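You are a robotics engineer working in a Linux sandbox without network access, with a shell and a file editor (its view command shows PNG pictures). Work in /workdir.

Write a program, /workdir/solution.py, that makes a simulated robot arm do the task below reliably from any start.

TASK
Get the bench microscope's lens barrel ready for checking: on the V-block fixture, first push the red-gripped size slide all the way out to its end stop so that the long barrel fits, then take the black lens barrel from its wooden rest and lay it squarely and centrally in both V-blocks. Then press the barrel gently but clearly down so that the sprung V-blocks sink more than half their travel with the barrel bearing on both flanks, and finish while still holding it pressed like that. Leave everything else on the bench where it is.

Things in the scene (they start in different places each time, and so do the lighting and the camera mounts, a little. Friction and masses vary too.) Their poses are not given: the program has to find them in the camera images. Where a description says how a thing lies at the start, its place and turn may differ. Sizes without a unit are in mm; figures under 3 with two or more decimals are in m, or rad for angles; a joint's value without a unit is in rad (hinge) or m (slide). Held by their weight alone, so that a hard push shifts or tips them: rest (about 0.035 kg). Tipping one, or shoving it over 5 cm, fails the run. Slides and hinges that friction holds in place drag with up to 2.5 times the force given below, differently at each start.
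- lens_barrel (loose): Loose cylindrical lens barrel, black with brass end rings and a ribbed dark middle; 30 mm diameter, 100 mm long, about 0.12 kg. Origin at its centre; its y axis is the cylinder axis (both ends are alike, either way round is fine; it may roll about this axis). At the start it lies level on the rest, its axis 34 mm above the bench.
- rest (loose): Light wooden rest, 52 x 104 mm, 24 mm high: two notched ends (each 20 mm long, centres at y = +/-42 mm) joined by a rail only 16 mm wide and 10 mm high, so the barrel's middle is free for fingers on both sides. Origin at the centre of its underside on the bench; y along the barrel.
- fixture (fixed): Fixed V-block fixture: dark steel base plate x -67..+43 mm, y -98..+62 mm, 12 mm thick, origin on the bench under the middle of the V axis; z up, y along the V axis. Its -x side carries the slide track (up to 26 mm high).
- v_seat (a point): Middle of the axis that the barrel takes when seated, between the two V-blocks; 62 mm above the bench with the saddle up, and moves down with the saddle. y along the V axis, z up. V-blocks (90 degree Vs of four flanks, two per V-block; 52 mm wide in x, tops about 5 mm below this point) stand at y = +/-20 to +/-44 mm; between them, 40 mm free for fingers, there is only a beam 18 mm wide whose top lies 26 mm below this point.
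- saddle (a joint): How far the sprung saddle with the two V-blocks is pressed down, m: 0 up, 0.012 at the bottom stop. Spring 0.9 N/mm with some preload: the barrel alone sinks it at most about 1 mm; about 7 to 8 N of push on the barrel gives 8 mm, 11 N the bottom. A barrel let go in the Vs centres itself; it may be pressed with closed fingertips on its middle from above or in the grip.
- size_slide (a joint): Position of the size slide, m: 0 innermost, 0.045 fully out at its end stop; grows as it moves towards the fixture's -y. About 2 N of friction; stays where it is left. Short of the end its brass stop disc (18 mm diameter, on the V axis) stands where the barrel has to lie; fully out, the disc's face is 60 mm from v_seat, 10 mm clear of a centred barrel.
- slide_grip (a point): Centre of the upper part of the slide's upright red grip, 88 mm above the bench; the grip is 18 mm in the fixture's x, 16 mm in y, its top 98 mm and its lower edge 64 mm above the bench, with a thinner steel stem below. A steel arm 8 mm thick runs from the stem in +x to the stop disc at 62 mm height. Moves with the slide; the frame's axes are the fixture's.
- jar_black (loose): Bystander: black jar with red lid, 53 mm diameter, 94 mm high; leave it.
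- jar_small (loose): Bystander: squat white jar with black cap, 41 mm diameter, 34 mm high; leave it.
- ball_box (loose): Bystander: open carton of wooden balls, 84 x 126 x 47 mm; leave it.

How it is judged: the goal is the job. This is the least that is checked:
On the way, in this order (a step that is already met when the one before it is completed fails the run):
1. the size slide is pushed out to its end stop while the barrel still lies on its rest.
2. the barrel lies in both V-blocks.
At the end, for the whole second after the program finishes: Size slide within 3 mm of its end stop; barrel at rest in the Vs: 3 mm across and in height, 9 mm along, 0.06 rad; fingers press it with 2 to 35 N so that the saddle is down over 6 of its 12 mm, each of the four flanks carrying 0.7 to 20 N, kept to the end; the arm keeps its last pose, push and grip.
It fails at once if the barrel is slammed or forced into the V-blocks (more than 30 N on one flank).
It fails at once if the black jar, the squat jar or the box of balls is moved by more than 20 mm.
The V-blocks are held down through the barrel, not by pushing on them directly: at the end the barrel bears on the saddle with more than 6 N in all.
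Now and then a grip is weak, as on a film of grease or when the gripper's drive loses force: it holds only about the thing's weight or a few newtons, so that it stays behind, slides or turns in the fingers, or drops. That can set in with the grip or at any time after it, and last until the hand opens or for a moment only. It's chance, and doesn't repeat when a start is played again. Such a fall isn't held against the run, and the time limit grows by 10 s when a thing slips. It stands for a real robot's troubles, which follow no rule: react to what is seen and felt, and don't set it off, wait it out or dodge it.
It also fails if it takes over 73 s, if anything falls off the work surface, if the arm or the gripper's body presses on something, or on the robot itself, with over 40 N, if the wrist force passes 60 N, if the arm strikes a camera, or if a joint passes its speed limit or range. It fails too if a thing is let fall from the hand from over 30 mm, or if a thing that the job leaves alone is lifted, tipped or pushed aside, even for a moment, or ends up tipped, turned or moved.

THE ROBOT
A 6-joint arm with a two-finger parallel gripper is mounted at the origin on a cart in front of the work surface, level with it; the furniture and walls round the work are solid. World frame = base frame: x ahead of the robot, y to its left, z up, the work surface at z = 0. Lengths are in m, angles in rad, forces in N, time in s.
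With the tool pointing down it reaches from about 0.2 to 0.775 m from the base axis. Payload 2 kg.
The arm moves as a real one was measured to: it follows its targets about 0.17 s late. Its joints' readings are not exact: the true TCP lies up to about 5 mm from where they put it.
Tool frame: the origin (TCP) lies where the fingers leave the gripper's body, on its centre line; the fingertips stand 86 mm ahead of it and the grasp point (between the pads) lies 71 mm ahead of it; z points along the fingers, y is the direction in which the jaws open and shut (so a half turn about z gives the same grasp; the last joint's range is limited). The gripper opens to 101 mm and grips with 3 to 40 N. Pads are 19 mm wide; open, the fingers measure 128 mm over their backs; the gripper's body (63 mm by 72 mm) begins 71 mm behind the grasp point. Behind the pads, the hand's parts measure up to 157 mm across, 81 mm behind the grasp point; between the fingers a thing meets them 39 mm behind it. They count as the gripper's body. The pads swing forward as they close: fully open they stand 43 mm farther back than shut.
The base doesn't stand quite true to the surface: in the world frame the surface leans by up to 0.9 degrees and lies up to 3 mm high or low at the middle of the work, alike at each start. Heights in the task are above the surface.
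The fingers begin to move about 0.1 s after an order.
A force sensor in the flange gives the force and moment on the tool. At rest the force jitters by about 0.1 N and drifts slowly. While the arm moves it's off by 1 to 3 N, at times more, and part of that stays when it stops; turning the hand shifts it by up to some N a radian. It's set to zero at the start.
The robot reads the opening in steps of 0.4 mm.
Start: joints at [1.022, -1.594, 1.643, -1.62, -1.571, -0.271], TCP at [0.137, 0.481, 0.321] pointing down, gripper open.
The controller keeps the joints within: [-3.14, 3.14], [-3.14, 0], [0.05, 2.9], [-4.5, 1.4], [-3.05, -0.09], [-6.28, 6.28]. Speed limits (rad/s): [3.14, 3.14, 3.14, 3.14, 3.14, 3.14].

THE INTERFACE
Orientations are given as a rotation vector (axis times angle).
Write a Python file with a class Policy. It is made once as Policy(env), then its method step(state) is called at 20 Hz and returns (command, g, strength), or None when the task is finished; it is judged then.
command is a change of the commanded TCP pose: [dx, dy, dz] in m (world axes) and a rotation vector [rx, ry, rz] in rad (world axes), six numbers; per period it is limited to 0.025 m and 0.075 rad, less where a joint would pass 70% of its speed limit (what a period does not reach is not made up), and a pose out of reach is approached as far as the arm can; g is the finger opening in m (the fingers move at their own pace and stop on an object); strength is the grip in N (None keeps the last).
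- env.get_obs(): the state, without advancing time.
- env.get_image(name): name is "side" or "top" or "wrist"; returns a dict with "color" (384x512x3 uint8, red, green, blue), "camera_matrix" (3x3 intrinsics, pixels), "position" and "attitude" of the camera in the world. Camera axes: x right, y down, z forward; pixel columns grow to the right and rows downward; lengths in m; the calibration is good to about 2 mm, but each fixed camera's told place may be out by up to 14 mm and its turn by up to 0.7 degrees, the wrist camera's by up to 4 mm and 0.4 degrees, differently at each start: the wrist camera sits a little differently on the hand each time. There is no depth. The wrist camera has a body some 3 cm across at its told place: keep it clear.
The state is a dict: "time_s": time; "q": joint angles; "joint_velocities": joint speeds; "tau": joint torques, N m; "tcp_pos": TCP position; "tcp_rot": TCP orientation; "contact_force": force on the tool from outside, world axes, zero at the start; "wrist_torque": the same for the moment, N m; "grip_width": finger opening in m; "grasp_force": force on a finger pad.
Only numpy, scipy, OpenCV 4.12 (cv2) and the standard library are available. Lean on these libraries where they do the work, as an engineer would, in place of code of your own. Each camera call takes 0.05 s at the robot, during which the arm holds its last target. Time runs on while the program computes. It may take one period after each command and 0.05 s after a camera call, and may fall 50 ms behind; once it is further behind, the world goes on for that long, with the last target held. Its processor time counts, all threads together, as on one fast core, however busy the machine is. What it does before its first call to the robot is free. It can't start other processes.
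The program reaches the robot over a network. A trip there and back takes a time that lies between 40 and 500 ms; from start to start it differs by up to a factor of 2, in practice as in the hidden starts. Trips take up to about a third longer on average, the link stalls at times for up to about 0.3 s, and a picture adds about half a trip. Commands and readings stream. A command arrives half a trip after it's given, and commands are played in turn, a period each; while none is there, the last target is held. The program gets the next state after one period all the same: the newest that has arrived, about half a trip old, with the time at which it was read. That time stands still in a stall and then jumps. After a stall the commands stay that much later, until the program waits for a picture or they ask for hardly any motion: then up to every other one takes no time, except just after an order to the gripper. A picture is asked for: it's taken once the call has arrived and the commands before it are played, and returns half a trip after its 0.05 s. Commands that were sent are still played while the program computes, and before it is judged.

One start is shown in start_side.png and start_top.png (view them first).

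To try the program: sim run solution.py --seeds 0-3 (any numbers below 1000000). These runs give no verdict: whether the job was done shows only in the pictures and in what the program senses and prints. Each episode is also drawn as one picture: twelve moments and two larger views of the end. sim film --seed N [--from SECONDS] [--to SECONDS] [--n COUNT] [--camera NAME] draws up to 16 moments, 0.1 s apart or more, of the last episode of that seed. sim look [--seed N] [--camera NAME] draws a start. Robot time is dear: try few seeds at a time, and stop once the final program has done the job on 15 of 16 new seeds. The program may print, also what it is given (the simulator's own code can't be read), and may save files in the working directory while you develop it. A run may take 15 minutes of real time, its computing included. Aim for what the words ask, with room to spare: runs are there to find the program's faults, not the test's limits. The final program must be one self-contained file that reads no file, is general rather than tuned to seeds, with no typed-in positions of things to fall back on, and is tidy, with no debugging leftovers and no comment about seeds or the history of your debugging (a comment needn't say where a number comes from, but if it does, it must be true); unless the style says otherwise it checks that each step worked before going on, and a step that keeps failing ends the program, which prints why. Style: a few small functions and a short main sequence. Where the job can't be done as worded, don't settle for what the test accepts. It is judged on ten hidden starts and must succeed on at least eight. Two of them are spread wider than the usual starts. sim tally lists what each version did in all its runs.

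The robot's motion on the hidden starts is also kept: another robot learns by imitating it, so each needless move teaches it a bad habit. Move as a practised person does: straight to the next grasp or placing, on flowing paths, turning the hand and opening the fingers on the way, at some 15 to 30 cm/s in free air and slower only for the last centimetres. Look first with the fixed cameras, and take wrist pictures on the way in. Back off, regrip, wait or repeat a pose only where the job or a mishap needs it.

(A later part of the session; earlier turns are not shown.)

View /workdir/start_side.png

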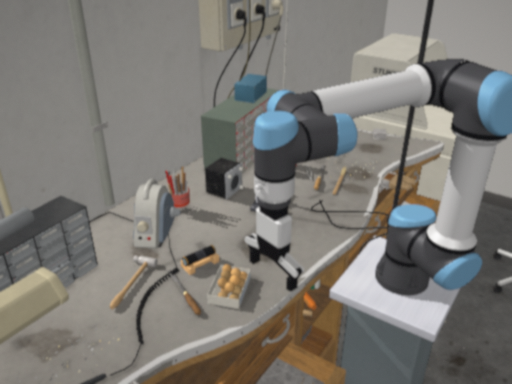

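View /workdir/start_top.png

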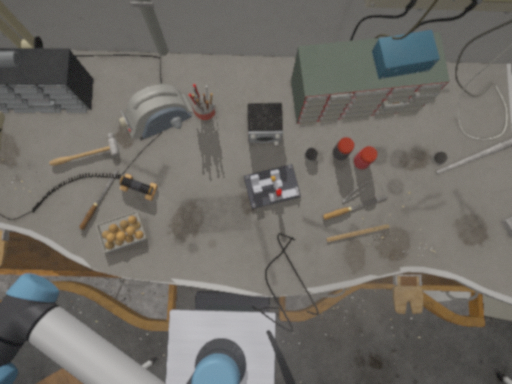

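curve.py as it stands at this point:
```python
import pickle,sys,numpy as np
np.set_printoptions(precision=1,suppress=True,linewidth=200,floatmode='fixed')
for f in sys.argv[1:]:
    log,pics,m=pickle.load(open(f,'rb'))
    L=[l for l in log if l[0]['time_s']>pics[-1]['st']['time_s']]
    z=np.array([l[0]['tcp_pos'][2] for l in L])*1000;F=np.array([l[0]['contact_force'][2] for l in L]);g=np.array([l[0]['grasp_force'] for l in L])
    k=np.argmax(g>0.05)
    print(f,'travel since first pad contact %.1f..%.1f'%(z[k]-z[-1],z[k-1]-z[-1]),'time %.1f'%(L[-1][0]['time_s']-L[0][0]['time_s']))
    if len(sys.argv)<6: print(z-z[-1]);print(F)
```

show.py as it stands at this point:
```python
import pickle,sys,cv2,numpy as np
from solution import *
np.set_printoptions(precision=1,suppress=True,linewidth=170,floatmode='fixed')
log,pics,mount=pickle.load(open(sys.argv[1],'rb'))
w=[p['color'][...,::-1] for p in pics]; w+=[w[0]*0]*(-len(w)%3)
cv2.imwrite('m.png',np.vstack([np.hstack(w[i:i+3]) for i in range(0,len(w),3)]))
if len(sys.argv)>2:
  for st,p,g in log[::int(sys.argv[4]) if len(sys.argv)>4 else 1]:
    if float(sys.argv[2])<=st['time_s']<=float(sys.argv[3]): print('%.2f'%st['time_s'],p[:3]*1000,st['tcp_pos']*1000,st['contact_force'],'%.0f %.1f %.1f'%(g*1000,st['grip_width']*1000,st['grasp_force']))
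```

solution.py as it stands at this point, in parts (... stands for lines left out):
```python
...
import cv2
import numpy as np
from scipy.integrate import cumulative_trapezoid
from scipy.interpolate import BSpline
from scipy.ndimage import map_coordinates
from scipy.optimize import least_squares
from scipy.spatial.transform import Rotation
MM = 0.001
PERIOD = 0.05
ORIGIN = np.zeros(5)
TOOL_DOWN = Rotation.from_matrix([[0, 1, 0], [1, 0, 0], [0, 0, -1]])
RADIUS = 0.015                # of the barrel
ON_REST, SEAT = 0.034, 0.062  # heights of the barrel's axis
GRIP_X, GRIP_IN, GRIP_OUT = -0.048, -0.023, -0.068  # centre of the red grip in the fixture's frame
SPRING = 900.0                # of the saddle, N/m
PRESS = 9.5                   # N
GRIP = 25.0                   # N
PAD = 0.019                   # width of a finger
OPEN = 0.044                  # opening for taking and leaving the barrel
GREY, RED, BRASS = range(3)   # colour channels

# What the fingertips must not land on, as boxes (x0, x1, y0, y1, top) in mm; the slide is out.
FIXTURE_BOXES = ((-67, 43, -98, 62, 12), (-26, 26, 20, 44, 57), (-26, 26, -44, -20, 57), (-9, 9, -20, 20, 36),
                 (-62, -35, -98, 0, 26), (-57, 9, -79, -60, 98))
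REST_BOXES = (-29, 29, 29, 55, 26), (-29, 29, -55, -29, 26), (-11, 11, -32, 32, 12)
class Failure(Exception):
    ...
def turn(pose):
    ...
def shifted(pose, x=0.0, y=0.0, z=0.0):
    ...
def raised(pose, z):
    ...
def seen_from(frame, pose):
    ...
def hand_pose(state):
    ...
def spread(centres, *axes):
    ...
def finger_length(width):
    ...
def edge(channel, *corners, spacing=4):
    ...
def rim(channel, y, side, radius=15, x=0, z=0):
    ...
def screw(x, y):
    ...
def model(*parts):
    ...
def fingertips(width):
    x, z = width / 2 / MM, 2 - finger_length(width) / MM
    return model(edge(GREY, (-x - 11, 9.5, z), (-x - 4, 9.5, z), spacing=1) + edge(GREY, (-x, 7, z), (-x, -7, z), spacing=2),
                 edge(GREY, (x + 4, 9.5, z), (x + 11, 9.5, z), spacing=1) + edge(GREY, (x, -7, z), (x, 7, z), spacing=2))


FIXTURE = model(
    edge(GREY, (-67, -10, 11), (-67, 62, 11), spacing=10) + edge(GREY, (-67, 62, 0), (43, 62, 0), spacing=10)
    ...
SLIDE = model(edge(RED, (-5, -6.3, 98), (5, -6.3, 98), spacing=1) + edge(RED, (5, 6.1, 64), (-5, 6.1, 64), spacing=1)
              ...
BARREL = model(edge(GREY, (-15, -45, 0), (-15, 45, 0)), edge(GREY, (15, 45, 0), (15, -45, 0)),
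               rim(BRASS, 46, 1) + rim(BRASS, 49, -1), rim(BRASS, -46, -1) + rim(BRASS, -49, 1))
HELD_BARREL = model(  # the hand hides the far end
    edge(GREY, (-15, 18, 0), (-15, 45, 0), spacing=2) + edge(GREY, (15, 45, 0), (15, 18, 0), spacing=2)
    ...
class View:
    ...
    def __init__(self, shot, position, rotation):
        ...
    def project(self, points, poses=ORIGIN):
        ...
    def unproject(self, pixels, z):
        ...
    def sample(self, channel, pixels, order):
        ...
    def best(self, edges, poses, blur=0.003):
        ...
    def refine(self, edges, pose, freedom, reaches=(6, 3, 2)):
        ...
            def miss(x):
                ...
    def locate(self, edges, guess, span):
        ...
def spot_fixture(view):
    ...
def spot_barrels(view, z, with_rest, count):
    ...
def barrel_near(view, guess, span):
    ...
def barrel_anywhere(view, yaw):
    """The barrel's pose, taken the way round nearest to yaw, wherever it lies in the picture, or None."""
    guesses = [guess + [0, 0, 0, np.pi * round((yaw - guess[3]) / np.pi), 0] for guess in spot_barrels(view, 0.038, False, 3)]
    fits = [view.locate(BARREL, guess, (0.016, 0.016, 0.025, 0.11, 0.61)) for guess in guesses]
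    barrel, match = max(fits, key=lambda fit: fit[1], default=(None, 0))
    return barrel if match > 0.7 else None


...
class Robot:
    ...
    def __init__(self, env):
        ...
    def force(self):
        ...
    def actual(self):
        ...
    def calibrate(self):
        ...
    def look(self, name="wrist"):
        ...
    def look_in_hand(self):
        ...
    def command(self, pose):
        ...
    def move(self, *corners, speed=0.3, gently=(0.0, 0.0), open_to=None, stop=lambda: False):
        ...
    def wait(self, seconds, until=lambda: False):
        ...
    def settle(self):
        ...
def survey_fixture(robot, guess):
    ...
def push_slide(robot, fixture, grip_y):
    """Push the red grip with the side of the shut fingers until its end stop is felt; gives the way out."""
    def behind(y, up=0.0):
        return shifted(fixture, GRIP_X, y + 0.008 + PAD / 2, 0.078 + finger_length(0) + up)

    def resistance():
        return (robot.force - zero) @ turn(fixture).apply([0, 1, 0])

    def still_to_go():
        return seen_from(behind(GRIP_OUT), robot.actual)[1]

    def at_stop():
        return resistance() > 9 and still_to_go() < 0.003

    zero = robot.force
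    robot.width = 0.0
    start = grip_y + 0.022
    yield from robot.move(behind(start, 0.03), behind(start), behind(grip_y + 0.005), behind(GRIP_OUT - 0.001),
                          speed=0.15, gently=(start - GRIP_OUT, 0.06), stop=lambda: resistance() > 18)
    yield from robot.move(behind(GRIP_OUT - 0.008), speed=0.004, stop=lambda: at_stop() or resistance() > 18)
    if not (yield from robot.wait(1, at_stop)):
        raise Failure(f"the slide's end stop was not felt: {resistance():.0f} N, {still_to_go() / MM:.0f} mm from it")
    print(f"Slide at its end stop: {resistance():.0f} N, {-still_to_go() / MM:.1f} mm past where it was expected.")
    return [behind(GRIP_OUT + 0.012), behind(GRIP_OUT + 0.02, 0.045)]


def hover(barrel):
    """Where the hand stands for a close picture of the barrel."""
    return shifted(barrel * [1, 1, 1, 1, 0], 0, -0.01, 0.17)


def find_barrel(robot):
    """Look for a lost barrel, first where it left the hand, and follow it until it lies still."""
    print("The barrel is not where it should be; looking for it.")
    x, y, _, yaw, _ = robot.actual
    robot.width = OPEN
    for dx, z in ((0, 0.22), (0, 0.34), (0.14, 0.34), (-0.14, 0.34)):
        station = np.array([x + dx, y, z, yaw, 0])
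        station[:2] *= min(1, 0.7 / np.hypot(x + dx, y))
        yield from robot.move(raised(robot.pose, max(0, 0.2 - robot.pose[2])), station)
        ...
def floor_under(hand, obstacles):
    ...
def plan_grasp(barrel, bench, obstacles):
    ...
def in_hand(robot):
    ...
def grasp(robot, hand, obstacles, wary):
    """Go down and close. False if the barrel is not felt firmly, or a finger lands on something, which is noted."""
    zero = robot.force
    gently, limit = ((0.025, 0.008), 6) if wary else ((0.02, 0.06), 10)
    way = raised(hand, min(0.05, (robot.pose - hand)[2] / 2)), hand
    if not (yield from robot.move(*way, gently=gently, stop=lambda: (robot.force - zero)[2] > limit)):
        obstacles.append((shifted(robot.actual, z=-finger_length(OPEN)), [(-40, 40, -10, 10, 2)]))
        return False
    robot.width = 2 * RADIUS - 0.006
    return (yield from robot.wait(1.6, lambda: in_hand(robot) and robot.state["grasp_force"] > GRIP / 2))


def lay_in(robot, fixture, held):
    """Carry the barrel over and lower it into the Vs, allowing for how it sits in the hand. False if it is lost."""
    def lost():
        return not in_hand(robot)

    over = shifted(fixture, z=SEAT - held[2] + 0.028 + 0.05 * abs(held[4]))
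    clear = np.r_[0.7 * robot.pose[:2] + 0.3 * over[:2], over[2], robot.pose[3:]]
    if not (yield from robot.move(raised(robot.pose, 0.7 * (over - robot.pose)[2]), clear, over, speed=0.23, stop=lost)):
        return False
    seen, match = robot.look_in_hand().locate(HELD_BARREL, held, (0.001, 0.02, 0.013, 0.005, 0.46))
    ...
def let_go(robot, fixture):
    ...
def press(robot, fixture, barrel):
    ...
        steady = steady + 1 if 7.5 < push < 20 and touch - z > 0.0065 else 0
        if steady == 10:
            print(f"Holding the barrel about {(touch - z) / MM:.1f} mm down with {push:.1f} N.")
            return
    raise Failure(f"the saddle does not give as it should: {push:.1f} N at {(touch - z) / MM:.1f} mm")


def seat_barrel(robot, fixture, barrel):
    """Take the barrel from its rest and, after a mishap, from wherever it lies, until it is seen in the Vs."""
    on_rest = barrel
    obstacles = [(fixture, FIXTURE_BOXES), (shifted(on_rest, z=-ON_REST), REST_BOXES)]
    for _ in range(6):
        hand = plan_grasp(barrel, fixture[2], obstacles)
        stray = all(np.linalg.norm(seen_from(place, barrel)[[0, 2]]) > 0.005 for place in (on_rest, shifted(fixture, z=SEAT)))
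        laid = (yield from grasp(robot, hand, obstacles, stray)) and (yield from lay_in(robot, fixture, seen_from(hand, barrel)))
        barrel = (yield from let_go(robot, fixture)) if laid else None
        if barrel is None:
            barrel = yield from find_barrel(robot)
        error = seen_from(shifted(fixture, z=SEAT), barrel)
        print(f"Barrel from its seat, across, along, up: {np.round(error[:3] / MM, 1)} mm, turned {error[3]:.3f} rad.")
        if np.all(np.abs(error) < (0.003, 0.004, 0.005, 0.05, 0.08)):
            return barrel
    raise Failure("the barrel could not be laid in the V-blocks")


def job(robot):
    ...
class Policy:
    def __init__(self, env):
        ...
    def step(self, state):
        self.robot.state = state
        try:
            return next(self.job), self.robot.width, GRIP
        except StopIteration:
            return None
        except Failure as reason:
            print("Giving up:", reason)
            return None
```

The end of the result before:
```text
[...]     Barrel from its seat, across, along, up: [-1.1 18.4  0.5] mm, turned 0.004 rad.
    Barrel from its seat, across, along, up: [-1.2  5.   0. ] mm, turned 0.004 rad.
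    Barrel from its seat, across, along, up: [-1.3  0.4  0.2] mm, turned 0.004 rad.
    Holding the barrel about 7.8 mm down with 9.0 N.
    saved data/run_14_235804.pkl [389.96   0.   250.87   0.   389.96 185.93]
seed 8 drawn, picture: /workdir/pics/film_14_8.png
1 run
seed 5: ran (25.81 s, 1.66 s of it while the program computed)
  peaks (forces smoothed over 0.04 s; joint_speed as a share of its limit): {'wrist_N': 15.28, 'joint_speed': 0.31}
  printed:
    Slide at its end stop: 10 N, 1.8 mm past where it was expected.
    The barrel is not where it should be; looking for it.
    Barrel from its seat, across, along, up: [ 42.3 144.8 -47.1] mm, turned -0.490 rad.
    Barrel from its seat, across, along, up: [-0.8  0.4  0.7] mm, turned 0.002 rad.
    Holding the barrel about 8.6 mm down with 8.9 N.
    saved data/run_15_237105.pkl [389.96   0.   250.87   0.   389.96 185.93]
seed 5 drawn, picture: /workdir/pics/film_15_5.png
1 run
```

```bash
cd /workdir; cat > flank.py <<'E'
import pickle,sys,numpy as np
from solution import *
np.set_printoptions(precision=2,suppress=True,linewidth=200)
for f in sys.argv[1:]:
    log,pics,m=pickle.load(open(f,'rb'))
    W=np.array([np.r_[l[0]['contact_force'],l[0]['wrist_torque']] for l in log]); g=np.array([l[0]['grasp_force'] for l in log])
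    k=np.where(g<.02)[0][-1]; R=turn(log[-1][1]).inv()
    d=W[-4:].mean(0)-W[k-6:k-1].mean(0); F,M=R.apply(d[:3]),R.apply(d[3:])
    # slide push: lever from the side force
    i=np.argmax((W[:160,:3]-W[70,:3])@R.inv().apply([0,1,0])*(g[:160]<12)); j=i+8
    e=W[i]-W[j]; Fs,Ms=R.apply(e[:3]),R.apply(e[3:])
    L=(Ms[0]+.0095*Fs[2])/Fs[1]+.015
    out=[]
    for L in (L,):
        y=(M[0]-L*F[1])/F[2]; x=(-M[1]-L*F[0])/F[2]
    print(f[5:12],'F',F,'M',M,'lever %.3f contact x %.1f y %.1f mm'%(L,x*1e3,y*1e3))
E
python3 flank.py data/run_[4-9]_* data/run_1[0-5]_*
```

```text
run_4_2 F [-2.12 -0.23  7.78] M [ 0.11  0.75 -0.  ] lever 0.331 contact x -6.4 y 23.5 mm
run_5_2 F [-1.4   2.11  8.34] M [0.69 0.54 0.  ] lever 0.328 contact x -9.3 y -0.5 mm
run_6_2 F [-2.    1.45  8.16] M [ 0.43  0.65 -0.  ] lever 0.315 contact x -2.8 y -3.3 mm
run_7_2 F [-2.27  0.48  8.37] M [-0.01  0.87  0.01] lever 0.297 contact x -23.3 y -17.7 mm
run_8_2 F [-2.08  0.24  8.14] M [ 0.11  0.79 -0.  ] lever 0.307 contact x -18.8 y 4.3 mm
run_9_2 F [-2.62  0.67  8.45] M [0.26 0.82 0.  ] lever 0.315 contact x 0.7 y 5.5 mm
run_10_ F [-1.99  1.52  8.72] M [ 0.45  0.68 -0.  ] lever 0.319 contact x -5.2 y -3.9 mm
run_11_ F [-2.32 -0.19  8.5 ] M [-0.06  0.88 -0.  ] lever 0.330 contact x -13.9 y 0.5 mm
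run_12_ F [-1.44  1.68  8.82] M [ 0.69  0.53 -0.  ] lever 0.305 contact x -10.0 y 19.6 mm
run_13_ F [-2.23  0.41  8.26] M [-0.01  0.87  0.01] lever 0.288 contact x -27.6 y -15.2 mm
run_14_ F [-2.38  1.1   8.53] M [ 0.4   0.8  -0.01] lever 0.336 contact x -0.3 y 3.8 mm
run_15_ F [-2.36  0.16  8.45] M [0.24 0.86 0.01] lever 0.341 contact x -6.2 y 21.6 mm
```

```bash
cd /workdir; python3 - <<'E'
s=open('solution.py').read()
a=s.index('    zero = robot.force\n    touch'); b=s.index('def seat_barrel')
s=s[:a]+'''    zero = robot.force
    touch = barrel[2] + RADIUS + finger_length(0)
    steady = 0
    for _ in range(round(6 / PERIOD)):
        *sideways, push = robot.force - zero
        sunk = touch - robot.actual[2]
        # Height and force are read together, so this goal holds however late the readings are.
        goal = touch - np.clip(sunk + (PRESS - push) / SPRING, 0.008, 0.013)
        down = np.clip(0.4 * (goal - robot.pose[2]), -0.0012, 0.0012)
        give = 1.5e-5 * np.array(sideways)  # yielding to side forces loads the flanks evenly
        yield robot.command(robot.pose + np.r_[give, down, 0, 0])
        steady = steady + 1 if 7.5 < push < 20 and sunk > 0.0065 and np.hypot(*sideways) < 1.2 else 0
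        if steady == 8:
            break
    felt = f"{sunk / MM:.1f} mm down with {push:.1f} N, {np.hypot(*sideways):.1f} N sideways"
    if steady < 8:
        raise Failure(f"the press does not settle: {felt}")
    print(f"Holding the barrel {felt}.")


'''+s[b:]
# a blocked descent must never end in opening the hand high over the Vs without support
s=s.replace('''    guesses = [guess + [0, 0, 0, np.pi * round((yaw - guess[3]) / np.pi), 0] for guess in spot_barrels(view, 0.038, False, 3)]
''','''    guesses = spot_barrels(view, 0.038, with_rest=False, count=3)
    guesses = [guess + [0, 0, 0, np.pi * round((yaw - guess[3]) / np.pi), 0] for guess in guesses]
''')
s=s.replace('''    on_rest = barrel
    obstacles = [(fixture, FIXTURE_BOXES), (shifted(on_rest, z=-ON_REST), REST_BOXES)]
''','''    start, seat = barrel, shifted(fixture, z=SEAT)
    obstacles = [(fixture, FIXTURE_BOXES), (shifted(start, z=-ON_REST), REST_BOXES)]
''').replace('''        stray = all(np.linalg.norm(seen_from(place, barrel)[[0, 2]]) > 0.005 for place in (on_rest, shifted(fixture, z=SEAT)))
        laid = (yield from grasp(robot, hand, obstacles, stray)) and (yield from lay_in(robot, fixture, seen_from(hand, barrel)))
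''','''        stray = all(np.linalg.norm(seen_from(place, barrel)[[0, 2]]) > 0.005 for place in (start, seat))
        gripped = yield from grasp(robot, hand, obstacles, wary=stray)
        laid = gripped and (yield from lay_in(robot, fixture, seen_from(hand, barrel)))
''').replace("error = seen_from(shifted(fixture, z=SEAT), barrel)","error = seen_from(seat, barrel)")
s=s.replace('''    return model(edge(GREY, (-x - 11, 9.5, z), (-x - 4, 9.5, z), spacing=1) + edge(GREY, (-x, 7, z), (-x, -7, z), spacing=2),
                 edge(GREY, (x + 4, 9.5, z), (x + 11, 9.5, z), spacing=1) + edge(GREY, (x, -7, z), (x, 7, z), spacing=2))''','''    return model(
        edge(GREY, (-x - 11, 9.5, z), (-x - 4, 9.5, z), spacing=1) + edge(GREY, (-x, 7, z), (-x, -7, z), spacing=2),
        edge(GREY, (x + 4, 9.5, z), (x + 11, 9.5, z), spacing=1) + edge(GREY, (x, -7, z), (x, 7, z), spacing=2))''')
s=s.replace("GRIP = 25.0                   # N","STRENGTH = 25.0               # of the grasp, N").replace("> GRIP / 2","> STRENGTH / 2").replace("self.robot.width, GRIP","self.robot.width, STRENGTH")
s=s.replace("PRESS = 9.5                   # N","PRESS = 9.5                   # push on the seated barrel, N")
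open('solution.py','w').write(s)
E
awk 'length>120' solution.py; cat solution.py hooks.txt > dev.py; sim run dev.py --seeds 20-23; python3 flank.py data/run_1[6-9]_*; python3 curve.py data/run_1[6-9]_* | grep travel
```

```text
        axes = [step * np.arange(-(s // step), s // step + 1) for s, step in zip(span, (0.003, 0.003, 0.012, 0.05, 0.15))]
    if not (yield from robot.move(raised(robot.pose, 0.7 * (over - robot.pose)[2]), clear, over, speed=0.23, stop=lost)):
seed 20: ran (16.88 s, 0.19 s of it while the program computed)
  peaks (forces smoothed over 0.04 s; joint_speed as a share of its limit): {'wrist_N': 13.43, 'joint_speed': 0.32}
  printed:
    Slide at its end stop: 9 N, 1.0 mm past where it was expected.
    Barrel from its seat, across, along, up: [-0.5  0.4  0.7] mm, turned -0.001 rad.
    Holding the barrel 8.3 mm down with 8.7 N, 0.3 N sideways.
    saved data/run_18_267235.pkl [389.96   0.   250.87   0.   389.96 185.93]
seed 21: ran (16.72 s, 0.19 s of it while the program computed)
  peaks (forces smoothed over 0.04 s; joint_speed as a share of its limit): {'wrist_N': 12.09, 'joint_speed': 0.24}
  printed:
    Slide at its end stop: 10 N, 1.9 mm past where it was expected.
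    Barrel from its seat, across, along, up: [-0.8  0.  -0.5] mm, turned 0.003 rad.
    Holding the barrel 7.2 mm down with 8.8 N, 0.5 N sideways.
    saved data/run_19_259189.pkl [389.96   0.   250.87   0.   389.96 185.93]
seed 22: ran (16.46 s, 0.14 s of it while the program computed)
  peaks (forces smoothed over 0.04 s; joint_speed as a share of its limit): {'wrist_N': 16.06, 'joint_speed': 0.31}
  printed:
    Slide at its end stop: 9 N, 1.5 mm past where it was expected.
    Barrel from its seat, across, along, up: [-0.9  0.4 -0.1] mm, turned 0.002 rad.
    Holding the barrel 7.3 mm down with 8.9 N, 0.3 N sideways.
    saved data/run_16_257531.pkl [389.96   0.   250.87   0.   389.96 185.93]
seed 23: ran (16.59 s, 0.13 s of it while the program computed)
  peaks (forces smoothed over 0.04 s; joint_speed as a share of its limit): {'wrist_N': 12.8, 'joint_speed': 0.22}
  printed:
    Slide at its end stop: 10 N, 1.5 mm past where it was expected.
    Barrel from its seat, across, along, up: [-0.9  0.4 -1. ] mm, turned 0.004 rad.
    Holding the barrel 7.5 mm down with 8.7 N, 0.4 N sideways.
    saved data/run_17_242778.pkl [389.96   0.   250.87   0.   389.96 185.93]
seed 20 drawn, picture: /workdir/pics/film_19_20.png
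seed 21 drawn, picture: /workdir/pics/film_19_21.png
seed 22 drawn, picture: /workdir/pics/film_19_22.png
seed 23 drawn, picture: /workdir/pics/film_19_23.png
4 run
run_16_ F [-0.5   0.32  8.26] M [0.29 0.14 0.01] lever 0.333 contact x 2.7 y 22.5 mm
run_17_ F [-0.08  0.8   8.78] M [ 0.21  0.09 -0.01] lever 0.313 contact x -7.6 y -4.7 mm
run_18_ F [-0.37  0.32  8.9 ] M [ 0.12  0.18 -0.  ] lever 0.303 contact x -7.8 y 2.7 mm
run_19_ F [-0.99  0.59  8.65] M [ 0.13  0.19 -0.01] lever 0.327 contact x 15.9 y -7.4 mm
data/run_16_257531.pkl travel since first pad contact 8.1..9.3 time 2.0
data/run_17_242778.pkl travel since first pad contact 8.0..9.1 time 2.5
data/run_18_267235.pkl travel since first pad contact 8.2..9.1 time 2.1
data/run_19_259189.pkl travel since first pad contact 8.4..9.7 time 2.2
```

```bash
cd /workdir; python3 - <<'E'
s=open('solution.py').read()
s=s.replace('''        axes = [step * np.arange(-(s // step), s // step + 1) for s, step in zip(span, (0.003, 0.003, 0.012, 0.05, 0.15))]
''','''        steps = 0.003, 0.003, 0.012, 0.05, 0.15
        axes = [step * np.arange(-(s // step), s // step + 1) for s, step in zip(span, steps)]
''')
s=s.replace('''    if not (yield from robot.move(raised(robot.pose, 0.7 * (over - robot.pose)[2]), clear, over, speed=0.23, stop=lost)):
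''','''    lifted = raised(robot.pose, 0.7 * (over - robot.pose)[2])
    if not (yield from robot.move(lifted, clear, over, speed=0.23, stop=lost)):
''')
s=s.replace("PRESS = 9.5                   #","PRESS = 10.0                  #")
open('solution.py','w').write(s)
E
grep -n "DBG\|seed" solution.py; sim run solution.py --seeds 1000-1007
```

```text
seed 1000: ran (16.54 s, 0.14 s of it while the program computed)
  peaks (forces smoothed over 0.04 s; joint_speed as a share of its limit): {'wrist_N': 14.67, 'joint_speed': 0.28}
  printed:
    Slide at its end stop: 10 N, 2.3 mm past where it was expected.
    Barrel from its seat, across, along, up: [-0.5  0.7  0.4] mm, turned 0.000 rad.
    Holding the barrel 8.5 mm down with 9.2 N, 0.4 N sideways.
seed 1001: ran (16.4 s, 0.12 s of it while the program computed)
  peaks (forces smoothed over 0.04 s; joint_speed as a share of its limit): {'wrist_N': 18.2, 'joint_speed': 0.42}
  printed:
    Slide at its end stop: 10 N, 0.7 mm past where it was expected.
    Barrel from its seat, across, along, up: [-0.9 -0.   0.1] mm, turned 0.003 rad.
    Holding the barrel 8.9 mm down with 9.4 N, 0.5 N sideways.
seed 1002: ran (15.76 s, 0.09 s of it while the program computed)
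  peaks (forces smoothed over 0.04 s; joint_speed as a share of its limit): {'wrist_N': 15.39, 'joint_speed': 0.39}
  printed:
    Slide at its end stop: 9 N, 0.2 mm past where it was expected.
    Barrel from its seat, across, along, up: [-1.2  0.3  0.9] mm, turned 0.002 rad.
    Holding the barrel 9.6 mm down with 9.3 N, 0.5 N sideways.
seed 1003: ran (16.82 s, 0.15 s of it while the program computed)
  peaks (forces smoothed over 0.04 s; joint_speed as a share of its limit): {'wrist_N': 15.9, 'joint_speed': 0.36}
  printed:
    Slide at its end stop: 9 N, 1.2 mm past where it was expected.
    Barrel from its seat, across, along, up: [-0.1  0.7  1.1] mm, turned 0.001 rad.
    Holding the barrel 9.3 mm down with 9.1 N, 0.4 N sideways.
seed 1004: ran (15.7 s, 0.1 s of it while the program computed)
  peaks (forces smoothed over 0.04 s; joint_speed as a share of its limit): {'wrist_N': 11.67, 'joint_speed': 0.27}
  printed:
    Slide at its end stop: 9 N, 1.1 mm past where it was expected.
    Barrel from its seat, across, along, up: [-0.9 -0.2 -1.2] mm, turned 0.003 rad.
    Holding the barrel 7.5 mm down with 9.2 N, 0.3 N sideways.
seed 1005: ran (16.07 s, 0.16 s of it while the program computed)
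  peaks (forces smoothed over 0.04 s; joint_speed as a share of its limit): {'wrist_N': 13.9, 'joint_speed': 0.29}
  printed:
    Slide at its end stop: 10 N, 1.1 mm past where it was expected.
    Barrel from its seat, across, along, up: [-1.1  0.2  0.2] mm, turned 0.000 rad.
    Holding the barrel 9.2 mm down with 9.3 N, 0.5 N sideways.
seed 1006: ran (17.26 s, 0.08 s of it while the program computed)
  peaks (forces smoothed over 0.04 s; joint_speed as a share of its limit): {'wrist_N': 12.91, 'joint_speed': 0.28}
  printed:
    Slide at its end stop: 11 N, 1.8 mm past where it was expected.
    Barrel from its seat, across, along, up: [-0.6  0.6  0.3] mm, turned 0.003 rad.
    Holding the barrel 8.5 mm down with 9.5 N, 0.7 N sideways.
seed 1007: ran (17.28 s, 0.16 s of it while the program computed)
  peaks (forces smoothed over 0.04 s; joint_speed as a share of its limit): {'wrist_N': 13.5, 'joint_speed': 0.26}
  printed:
    Slide at its end stop: 10 N, 1.7 mm past where it was expected.
    Barrel from its seat, across, along, up: [-0.8  0.2 -0. ] mm, turned 0.001 rad.
    Holding the barrel 8.1 mm down with 9.2 N, 0.4 N sideways.
seed 1000 drawn, picture: /workdir/pics/film_27_1000.png
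seed 1001 drawn, picture: /workdir/pics/film_27_1001.png
seed 1002 drawn, picture: /workdir/pics/film_27_1002.png
seed 1003 drawn, picture: /workdir/pics/film_27_1003.png
seed 1004 drawn, picture: /workdir/pics/film_27_1004.png
seed 1005 drawn, picture: /workdir/pics/film_27_1005.png
seed 1006 drawn, picture: /workdir/pics/film_27_1006.png
seed 1007 drawn, picture: /workdir/pics/film_27_1007.png
8 run
```

```bash
cd /workdir; sim run solution.py --seeds 1008-1015; sim tally
```

```text
seed 1008: ran (16.97 s, 0.11 s of it while the program computed)
  peaks (forces smoothed over 0.04 s; joint_speed as a share of its limit): {'wrist_N': 17.12, 'joint_speed': 0.39}
  printed:
    Slide at its end stop: 11 N, 1.1 mm past where it was expected.
    Barrel from its seat, across, along, up: [-0.3  0.5  0. ] mm, turned 0.000 rad.
    Holding the barrel 8.6 mm down with 9.3 N, 0.5 N sideways.
seed 1009: ran (15.76 s, 0.09 s of it while the program computed)
  peaks (forces smoothed over 0.04 s; joint_speed as a share of its limit): {'wrist_N': 15.41, 'joint_speed': 0.31}
  printed:
    Slide at its end stop: 10 N, 1.0 mm past where it was expected.
    Barrel from its seat, across, along, up: [-0.5  0.2  0.5] mm, turned 0.000 rad.
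    Holding the barrel 9.1 mm down with 9.4 N, 0.2 N sideways.
seed 1010: ran (15.59 s, 0.16 s of it while the program computed)
  peaks (forces smoothed over 0.04 s; joint_speed as a share of its limit): {'wrist_N': 17.31, 'joint_speed': 0.4}
  printed:
    Slide at its end stop: 10 N, 1.2 mm past where it was expected.
    Barrel from its seat, across, along, up: [-0.7  0.3  0.7] mm, turned 0.001 rad.
    Holding the barrel 9.3 mm down with 9.4 N, 0.7 N sideways.
seed 1011: ran (16.34 s, 0.15 s of it while the program computed)
  peaks (forces smoothed over 0.04 s; joint_speed as a share of its limit): {'wrist_N': 16.72, 'joint_speed': 0.25}
  printed:
    Slide at its end stop: 9 N, 2.1 mm past where it was expected.
    Barrel from its seat, across, along, up: [-1.   0.2 -0.2] mm, turned 0.003 rad.
    Holding the barrel 8.9 mm down with 9.6 N, 0.1 N sideways.
seed 1012: ran (17.17 s, 0.14 s of it while the program computed)
  peaks (forces smoothed over 0.04 s; joint_speed as a share of its limit): {'wrist_N': 17.13, 'joint_speed': 0.36}
  printed:
    Slide at its end stop: 9 N, 1.9 mm past where it was expected.
    Barrel from its seat, across, along, up: [-0.3  0.7  0.8] mm, turned 0.002 rad.
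    Holding the barrel 8.8 mm down with 9.6 N, 0.2 N sideways.
seed 1013: ran (15.37 s, 0.14 s of it while the program computed)
  peaks (forces smoothed over 0.04 s; joint_speed as a share of its limit): {'wrist_N': 16.88, 'joint_speed': 0.29}
  printed:
    Slide at its end stop: 10 N, 1.6 mm past where it was expected.
    Barrel from its seat, across, along, up: [-1.   0.1 -0.4] mm, turned 0.003 rad.
    Holding the barrel 8.1 mm down with 9.4 N, 0.3 N sideways.
seed 1014: ran (15.05 s, 0.14 s of it while the program computed)
  peaks (forces smoothed over 0.04 s; joint_speed as a share of its limit): {'wrist_N': 15.8, 'joint_speed': 0.34}
  printed:
    Slide at its end stop: 10 N, 1.0 mm past where it was expected.
    Barrel from its seat, across, along, up: [-0.1  0.3  1. ] mm, turned -0.000 rad.
    Holding the barrel 9.0 mm down with 9.4 N, 0.5 N sideways.
seed 1015: ran (16.25 s, 0.11 s of it while the program computed)
  peaks (forces smoothed over 0.04 s; joint_speed as a share of its limit): {'wrist_N': 11.87, 'joint_speed': 0.23}
  printed:
    Slide at its end stop: 9 N, 1.0 mm past where it was expected.
    Barrel from its seat, across, along, up: [-0.2 -0.1 -0.3] mm, turned 0.002 rad.
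    Holding the barrel 8.8 mm down with 8.9 N, 0.8 N sideways.
seed 1008 drawn, picture: /workdir/pics/film_35_1008.png
seed 1009 drawn, picture: /workdir/pics/film_35_1009.png
seed 1010 drawn, picture: /workdir/pics/film_35_1010.png
seed 1011 drawn, picture: /workdir/pics/film_35_1011.png
seed 1012 drawn, picture: /workdir/pics/film_35_1012.png
seed 1013 drawn, picture: /workdir/pics/film_35_1013.png
seed 1014 drawn, picture: /workdir/pics/film_35_1014.png
seed 1015 drawn, picture: /workdir/pics/film_35_1015.png
8 run
versions 1-2: 2 runs
version 3, dev.py: 1 runs, on seeds 0; peak wrist force 16 N, highest fall 0 mm, largest shift of a thing to be left alone 1 mm
version 4, dev.py: 4 runs, on seeds 1-4; peak wrist force 16 N, highest fall 0 mm, largest shift of a thing to be left alone 1 mm
version 5, drop.py: 1 runs, on seeds 5; peak wrist force 14 N, highest fall 62 mm, largest shift of a thing to be left alone 0 mm
version 6, drop.py: 1 runs, on seeds 6; peak wrist force 15 N, highest fall 6 mm, largest shift of a thing to be left alone 3 mm
version 7, drop.py: 1 runs, on seeds 7; peak wrist force 12 N, highest fall 11 mm, largest shift of a thing to be left alone 0 mm
version 8, drop.py: 1 runs, on seeds 8; peak wrist force 64 N, highest fall 32 mm, largest shift of a thing to be left alone 18 mm
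version 9, drop.py: 1 runs, on seeds 1; peak wrist force 18 N, highest fall 10 mm, largest shift of a thing to be left alone 0 mm
version 10, drop.py: 1 runs, on seeds 2; peak wrist force 12 N, highest fall 3 mm, largest shift of a thing to be left alone 0 mm
version 11, drop.py: 1 runs, on seeds 8; peak wrist force 14 N, highest fall 32 mm, largest shift of a thing to be left alone 23 mm
version 12, drop.py: 1 runs, on seeds 5; peak wrist force 15 N, highest fall 45 mm, largest shift of a thing to be left alone 0 mm
version 13, dev.py: 4 runs, on seeds 20-23; peak wrist force 16 N, highest fall 0 mm, largest shift of a thing to be left alone 0 mm
version 14, solution.py as it stands: 16 runs, on seeds 1000-1015; peak wrist force 18 N, highest fall 0 mm, largest shift of a thing to be left alone 1 mm
```

```bash
cd /workdir; python3 -c "
import cv2,glob,numpy as np
T=[cv2.resize(cv2.imread(glob.glob(f'pics/film_*_{s}.png')[0])[675:],None,fx=.42,fy=.42,interpolation=cv2.INTER_AREA) for s in range(1000,1016)]
T+=[T[0]*0]*2
cv2.imwrite('m2.png',np.vstack([np.hstack(T[i:i+3]) for i in range(0,18,3)]))"; sim film --seed 8 --from 9.3 --to 19.5 --n 16 --camera wrist; python3 show.py data/run_14_235804.pkl
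```

View /workdir/m2.png

View /workdir/pics/part_3_8.png

```text
picture: /workdir/pics/part_3_8.png
```

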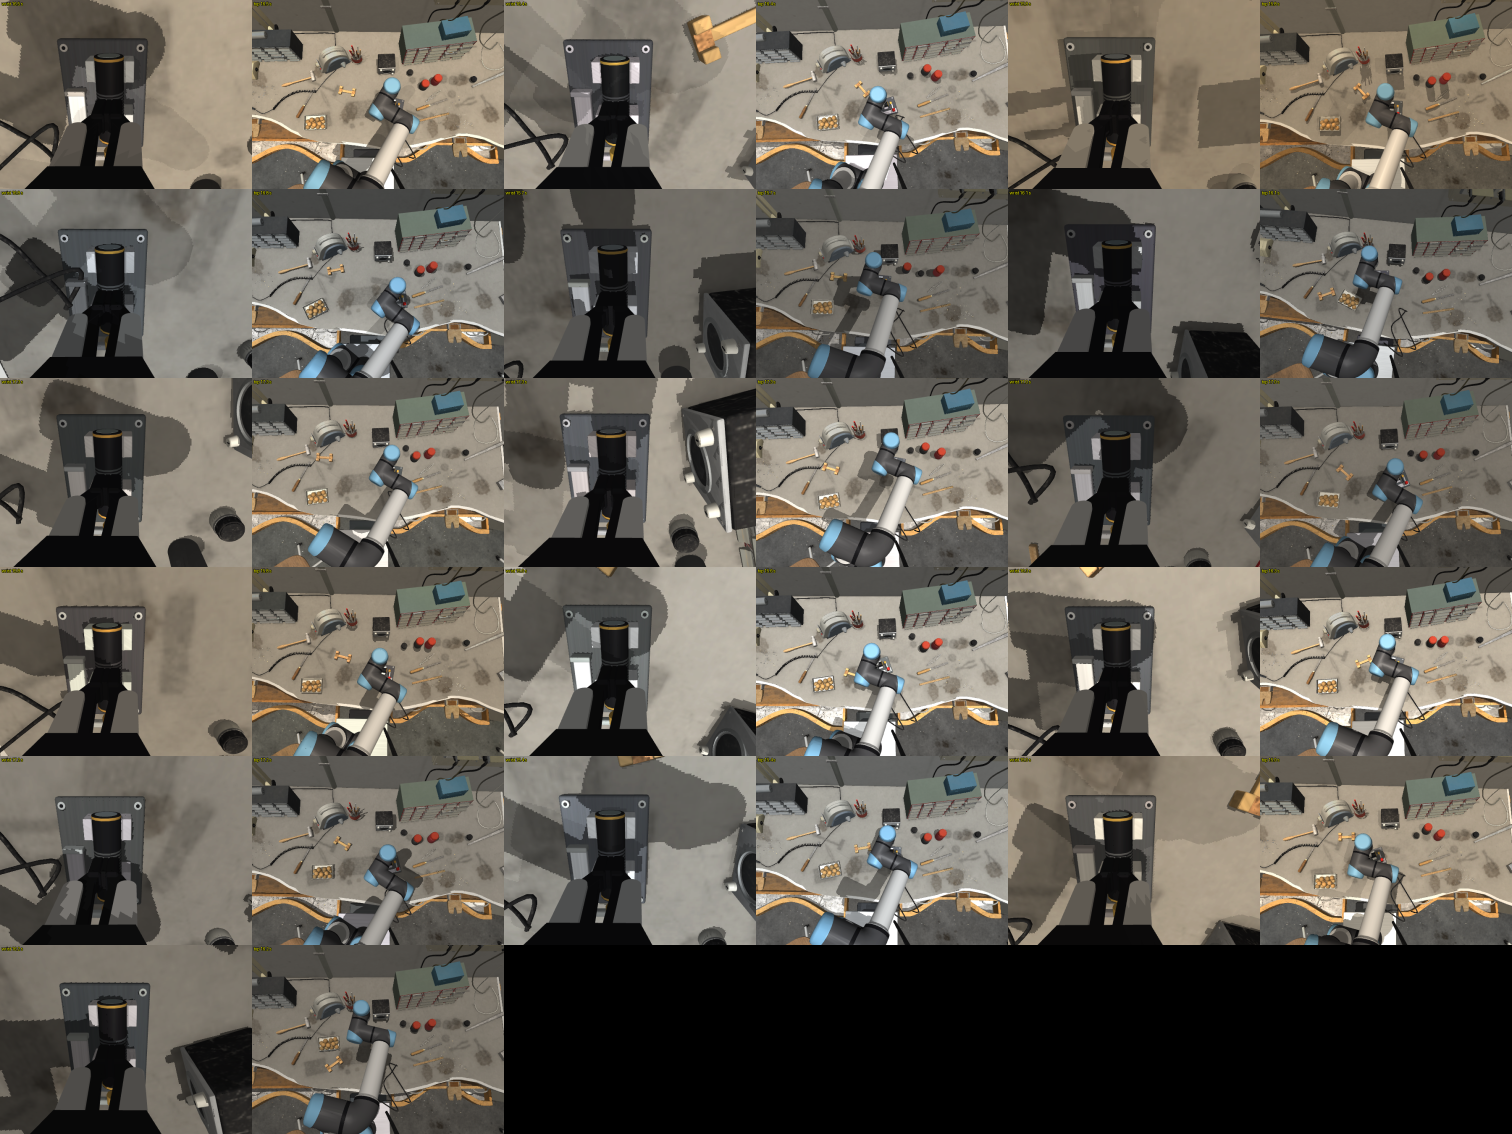

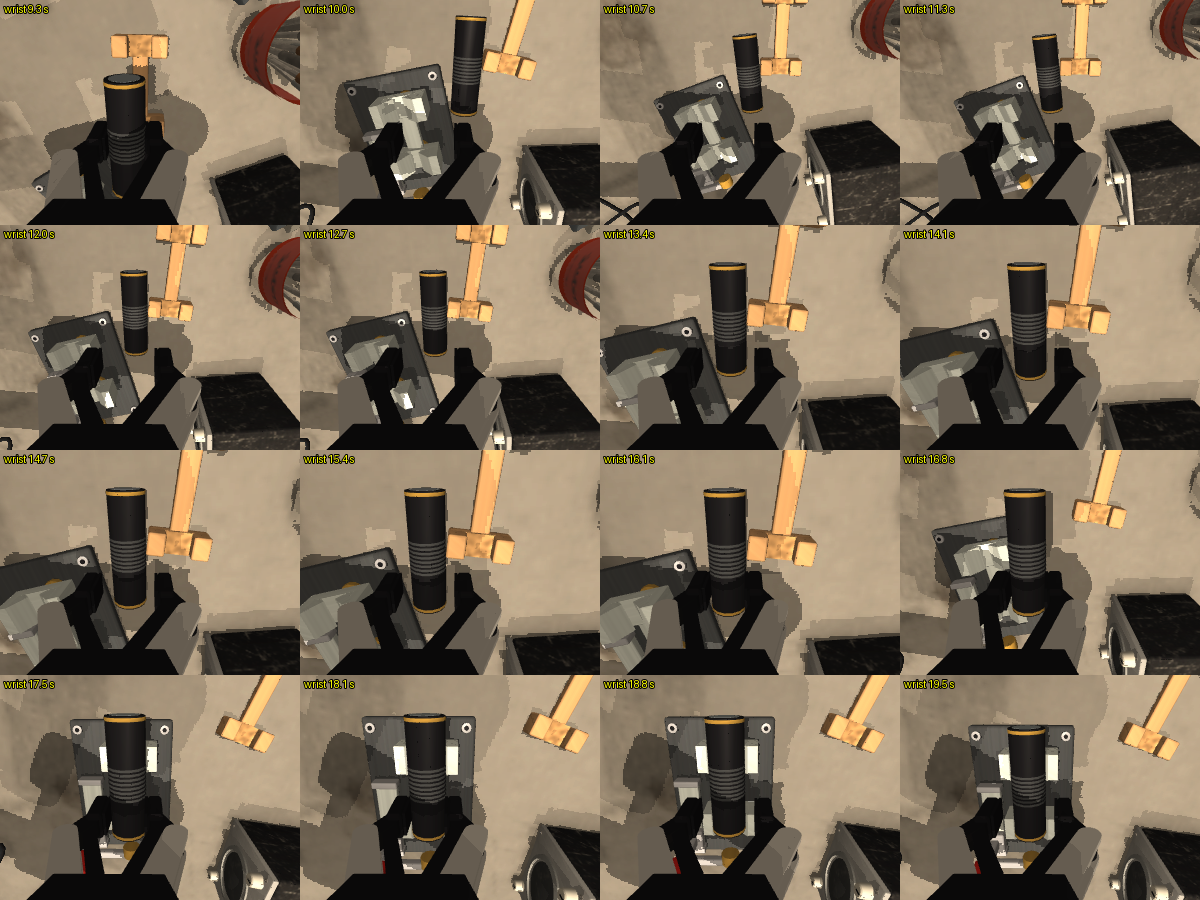

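```bash
cd /workdir; for s in 1005 1015 $(seq 200 299); do sim look --seed $s --camera top >/dev/null; done; cat > t11.py <<'E'
import pickle
from solution import *
top=pickle.load(open('data/p0_top.pkl','rb')); out=[]
def corners(p,hx,hy): return np.array([shifted(p,a*hx,b*hy)[:2] for a,b in((1,1),(1,-1),(-1,-1),(-1,1))])
def gap(A,B):
    B=(B*1000).astype(np.float32); t=np.linspace(0,1,30)[:,None]
    return min(-cv2.pointPolygonTest(B,tuple(map(float,q*1000)),True) for i in range(4) for q in A[i]*(1-t)+A[(i+1)%4]*t)
for i in list(range(1,7))+list(range(9,49))+list(range(79,241)):
    img=cv2.imread(f'pics/look_{i}.png'); v=View({**top,'color':img[...,::-1]},top['position'],Rotation.from_rotvec(top['attitude']))
    f=spot_fixture(v); b,=spot_barrels(v,ON_REST,True,1)
    w=((v.planes[RED]+v.planes[BRASS])>.45*v.planes[GREY]).astype(np.uint8); w[275:]=0; w[:120]=0; w[:,330:]=0
    w=cv2.morphologyEx(cv2.morphologyEx(w,cv2.MORPH_CLOSE,np.ones((3,3))),cv2.MORPH_OPEN,np.ones((9,9)))
    cs=[c for c in cv2.findContours(w,0,1)[0] if 400<cv2.contourArea(c)<1400 and c[:,0,0].min()>40]
    if not cs: continue
    c,(s0,s1),a=cv2.minAreaRect((v.unproject(max(cs,key=cv2.contourArea)[:,0].astype(float),.04)[:,:2]*1000).astype(np.float32))
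    box=cv2.boxPoints((c,(126,84) if s0>s1 else (84,126),a))/1000
    d=(f-b)[:2]; g0=gap(corners(b,.029,.052),box); m=b.copy(); m[:2]+=d*.045
    out.append((min(gap(corners(m,.015,.05),box),gap(corners(m,.029,.01),box)),g0,i,b[:2],f[:2]))
print(len(out))
for o in sorted(out,key=lambda o:o[0])[:8]: print('gap once 5 mm above the box %.0f mm, at start %.0f'%o[:2],o[2],o[3].round(2),o[4].round(2))
E
python3 t11.py
```

```text
201
gap once 5 mm above the box 7 mm, at start 1 151 [0.41 0.3 ] [ 0.57 -0.13]
gap once 5 mm above the box 12 mm, at start 16 96 [0.44 0.26] [ 0.5  -0.03]
gap once 5 mm above the box 16 mm, at start 17 186 [0.42 0.28] [ 0.52 -0.03]
gap once 5 mm above the box 21 mm, at start 34 92 [0.46 0.31] [ 0.53 -0.01]
gap once 5 mm above the box 23 mm, at start 13 45 [0.56 0.22] [ 0.5  -0.12]
gap once 5 mm above the box 26 mm, at start 11 213 [0.43 0.14] [ 0.46 -0.07]
gap once 5 mm above the box 26 mm, at start 31 139 [0.47 0.31] [0.58 0.02]
gap once 5 mm above the box 27 mm, at start 11 189 [0.48 0.22] [ 0.48 -0.1 ]
```

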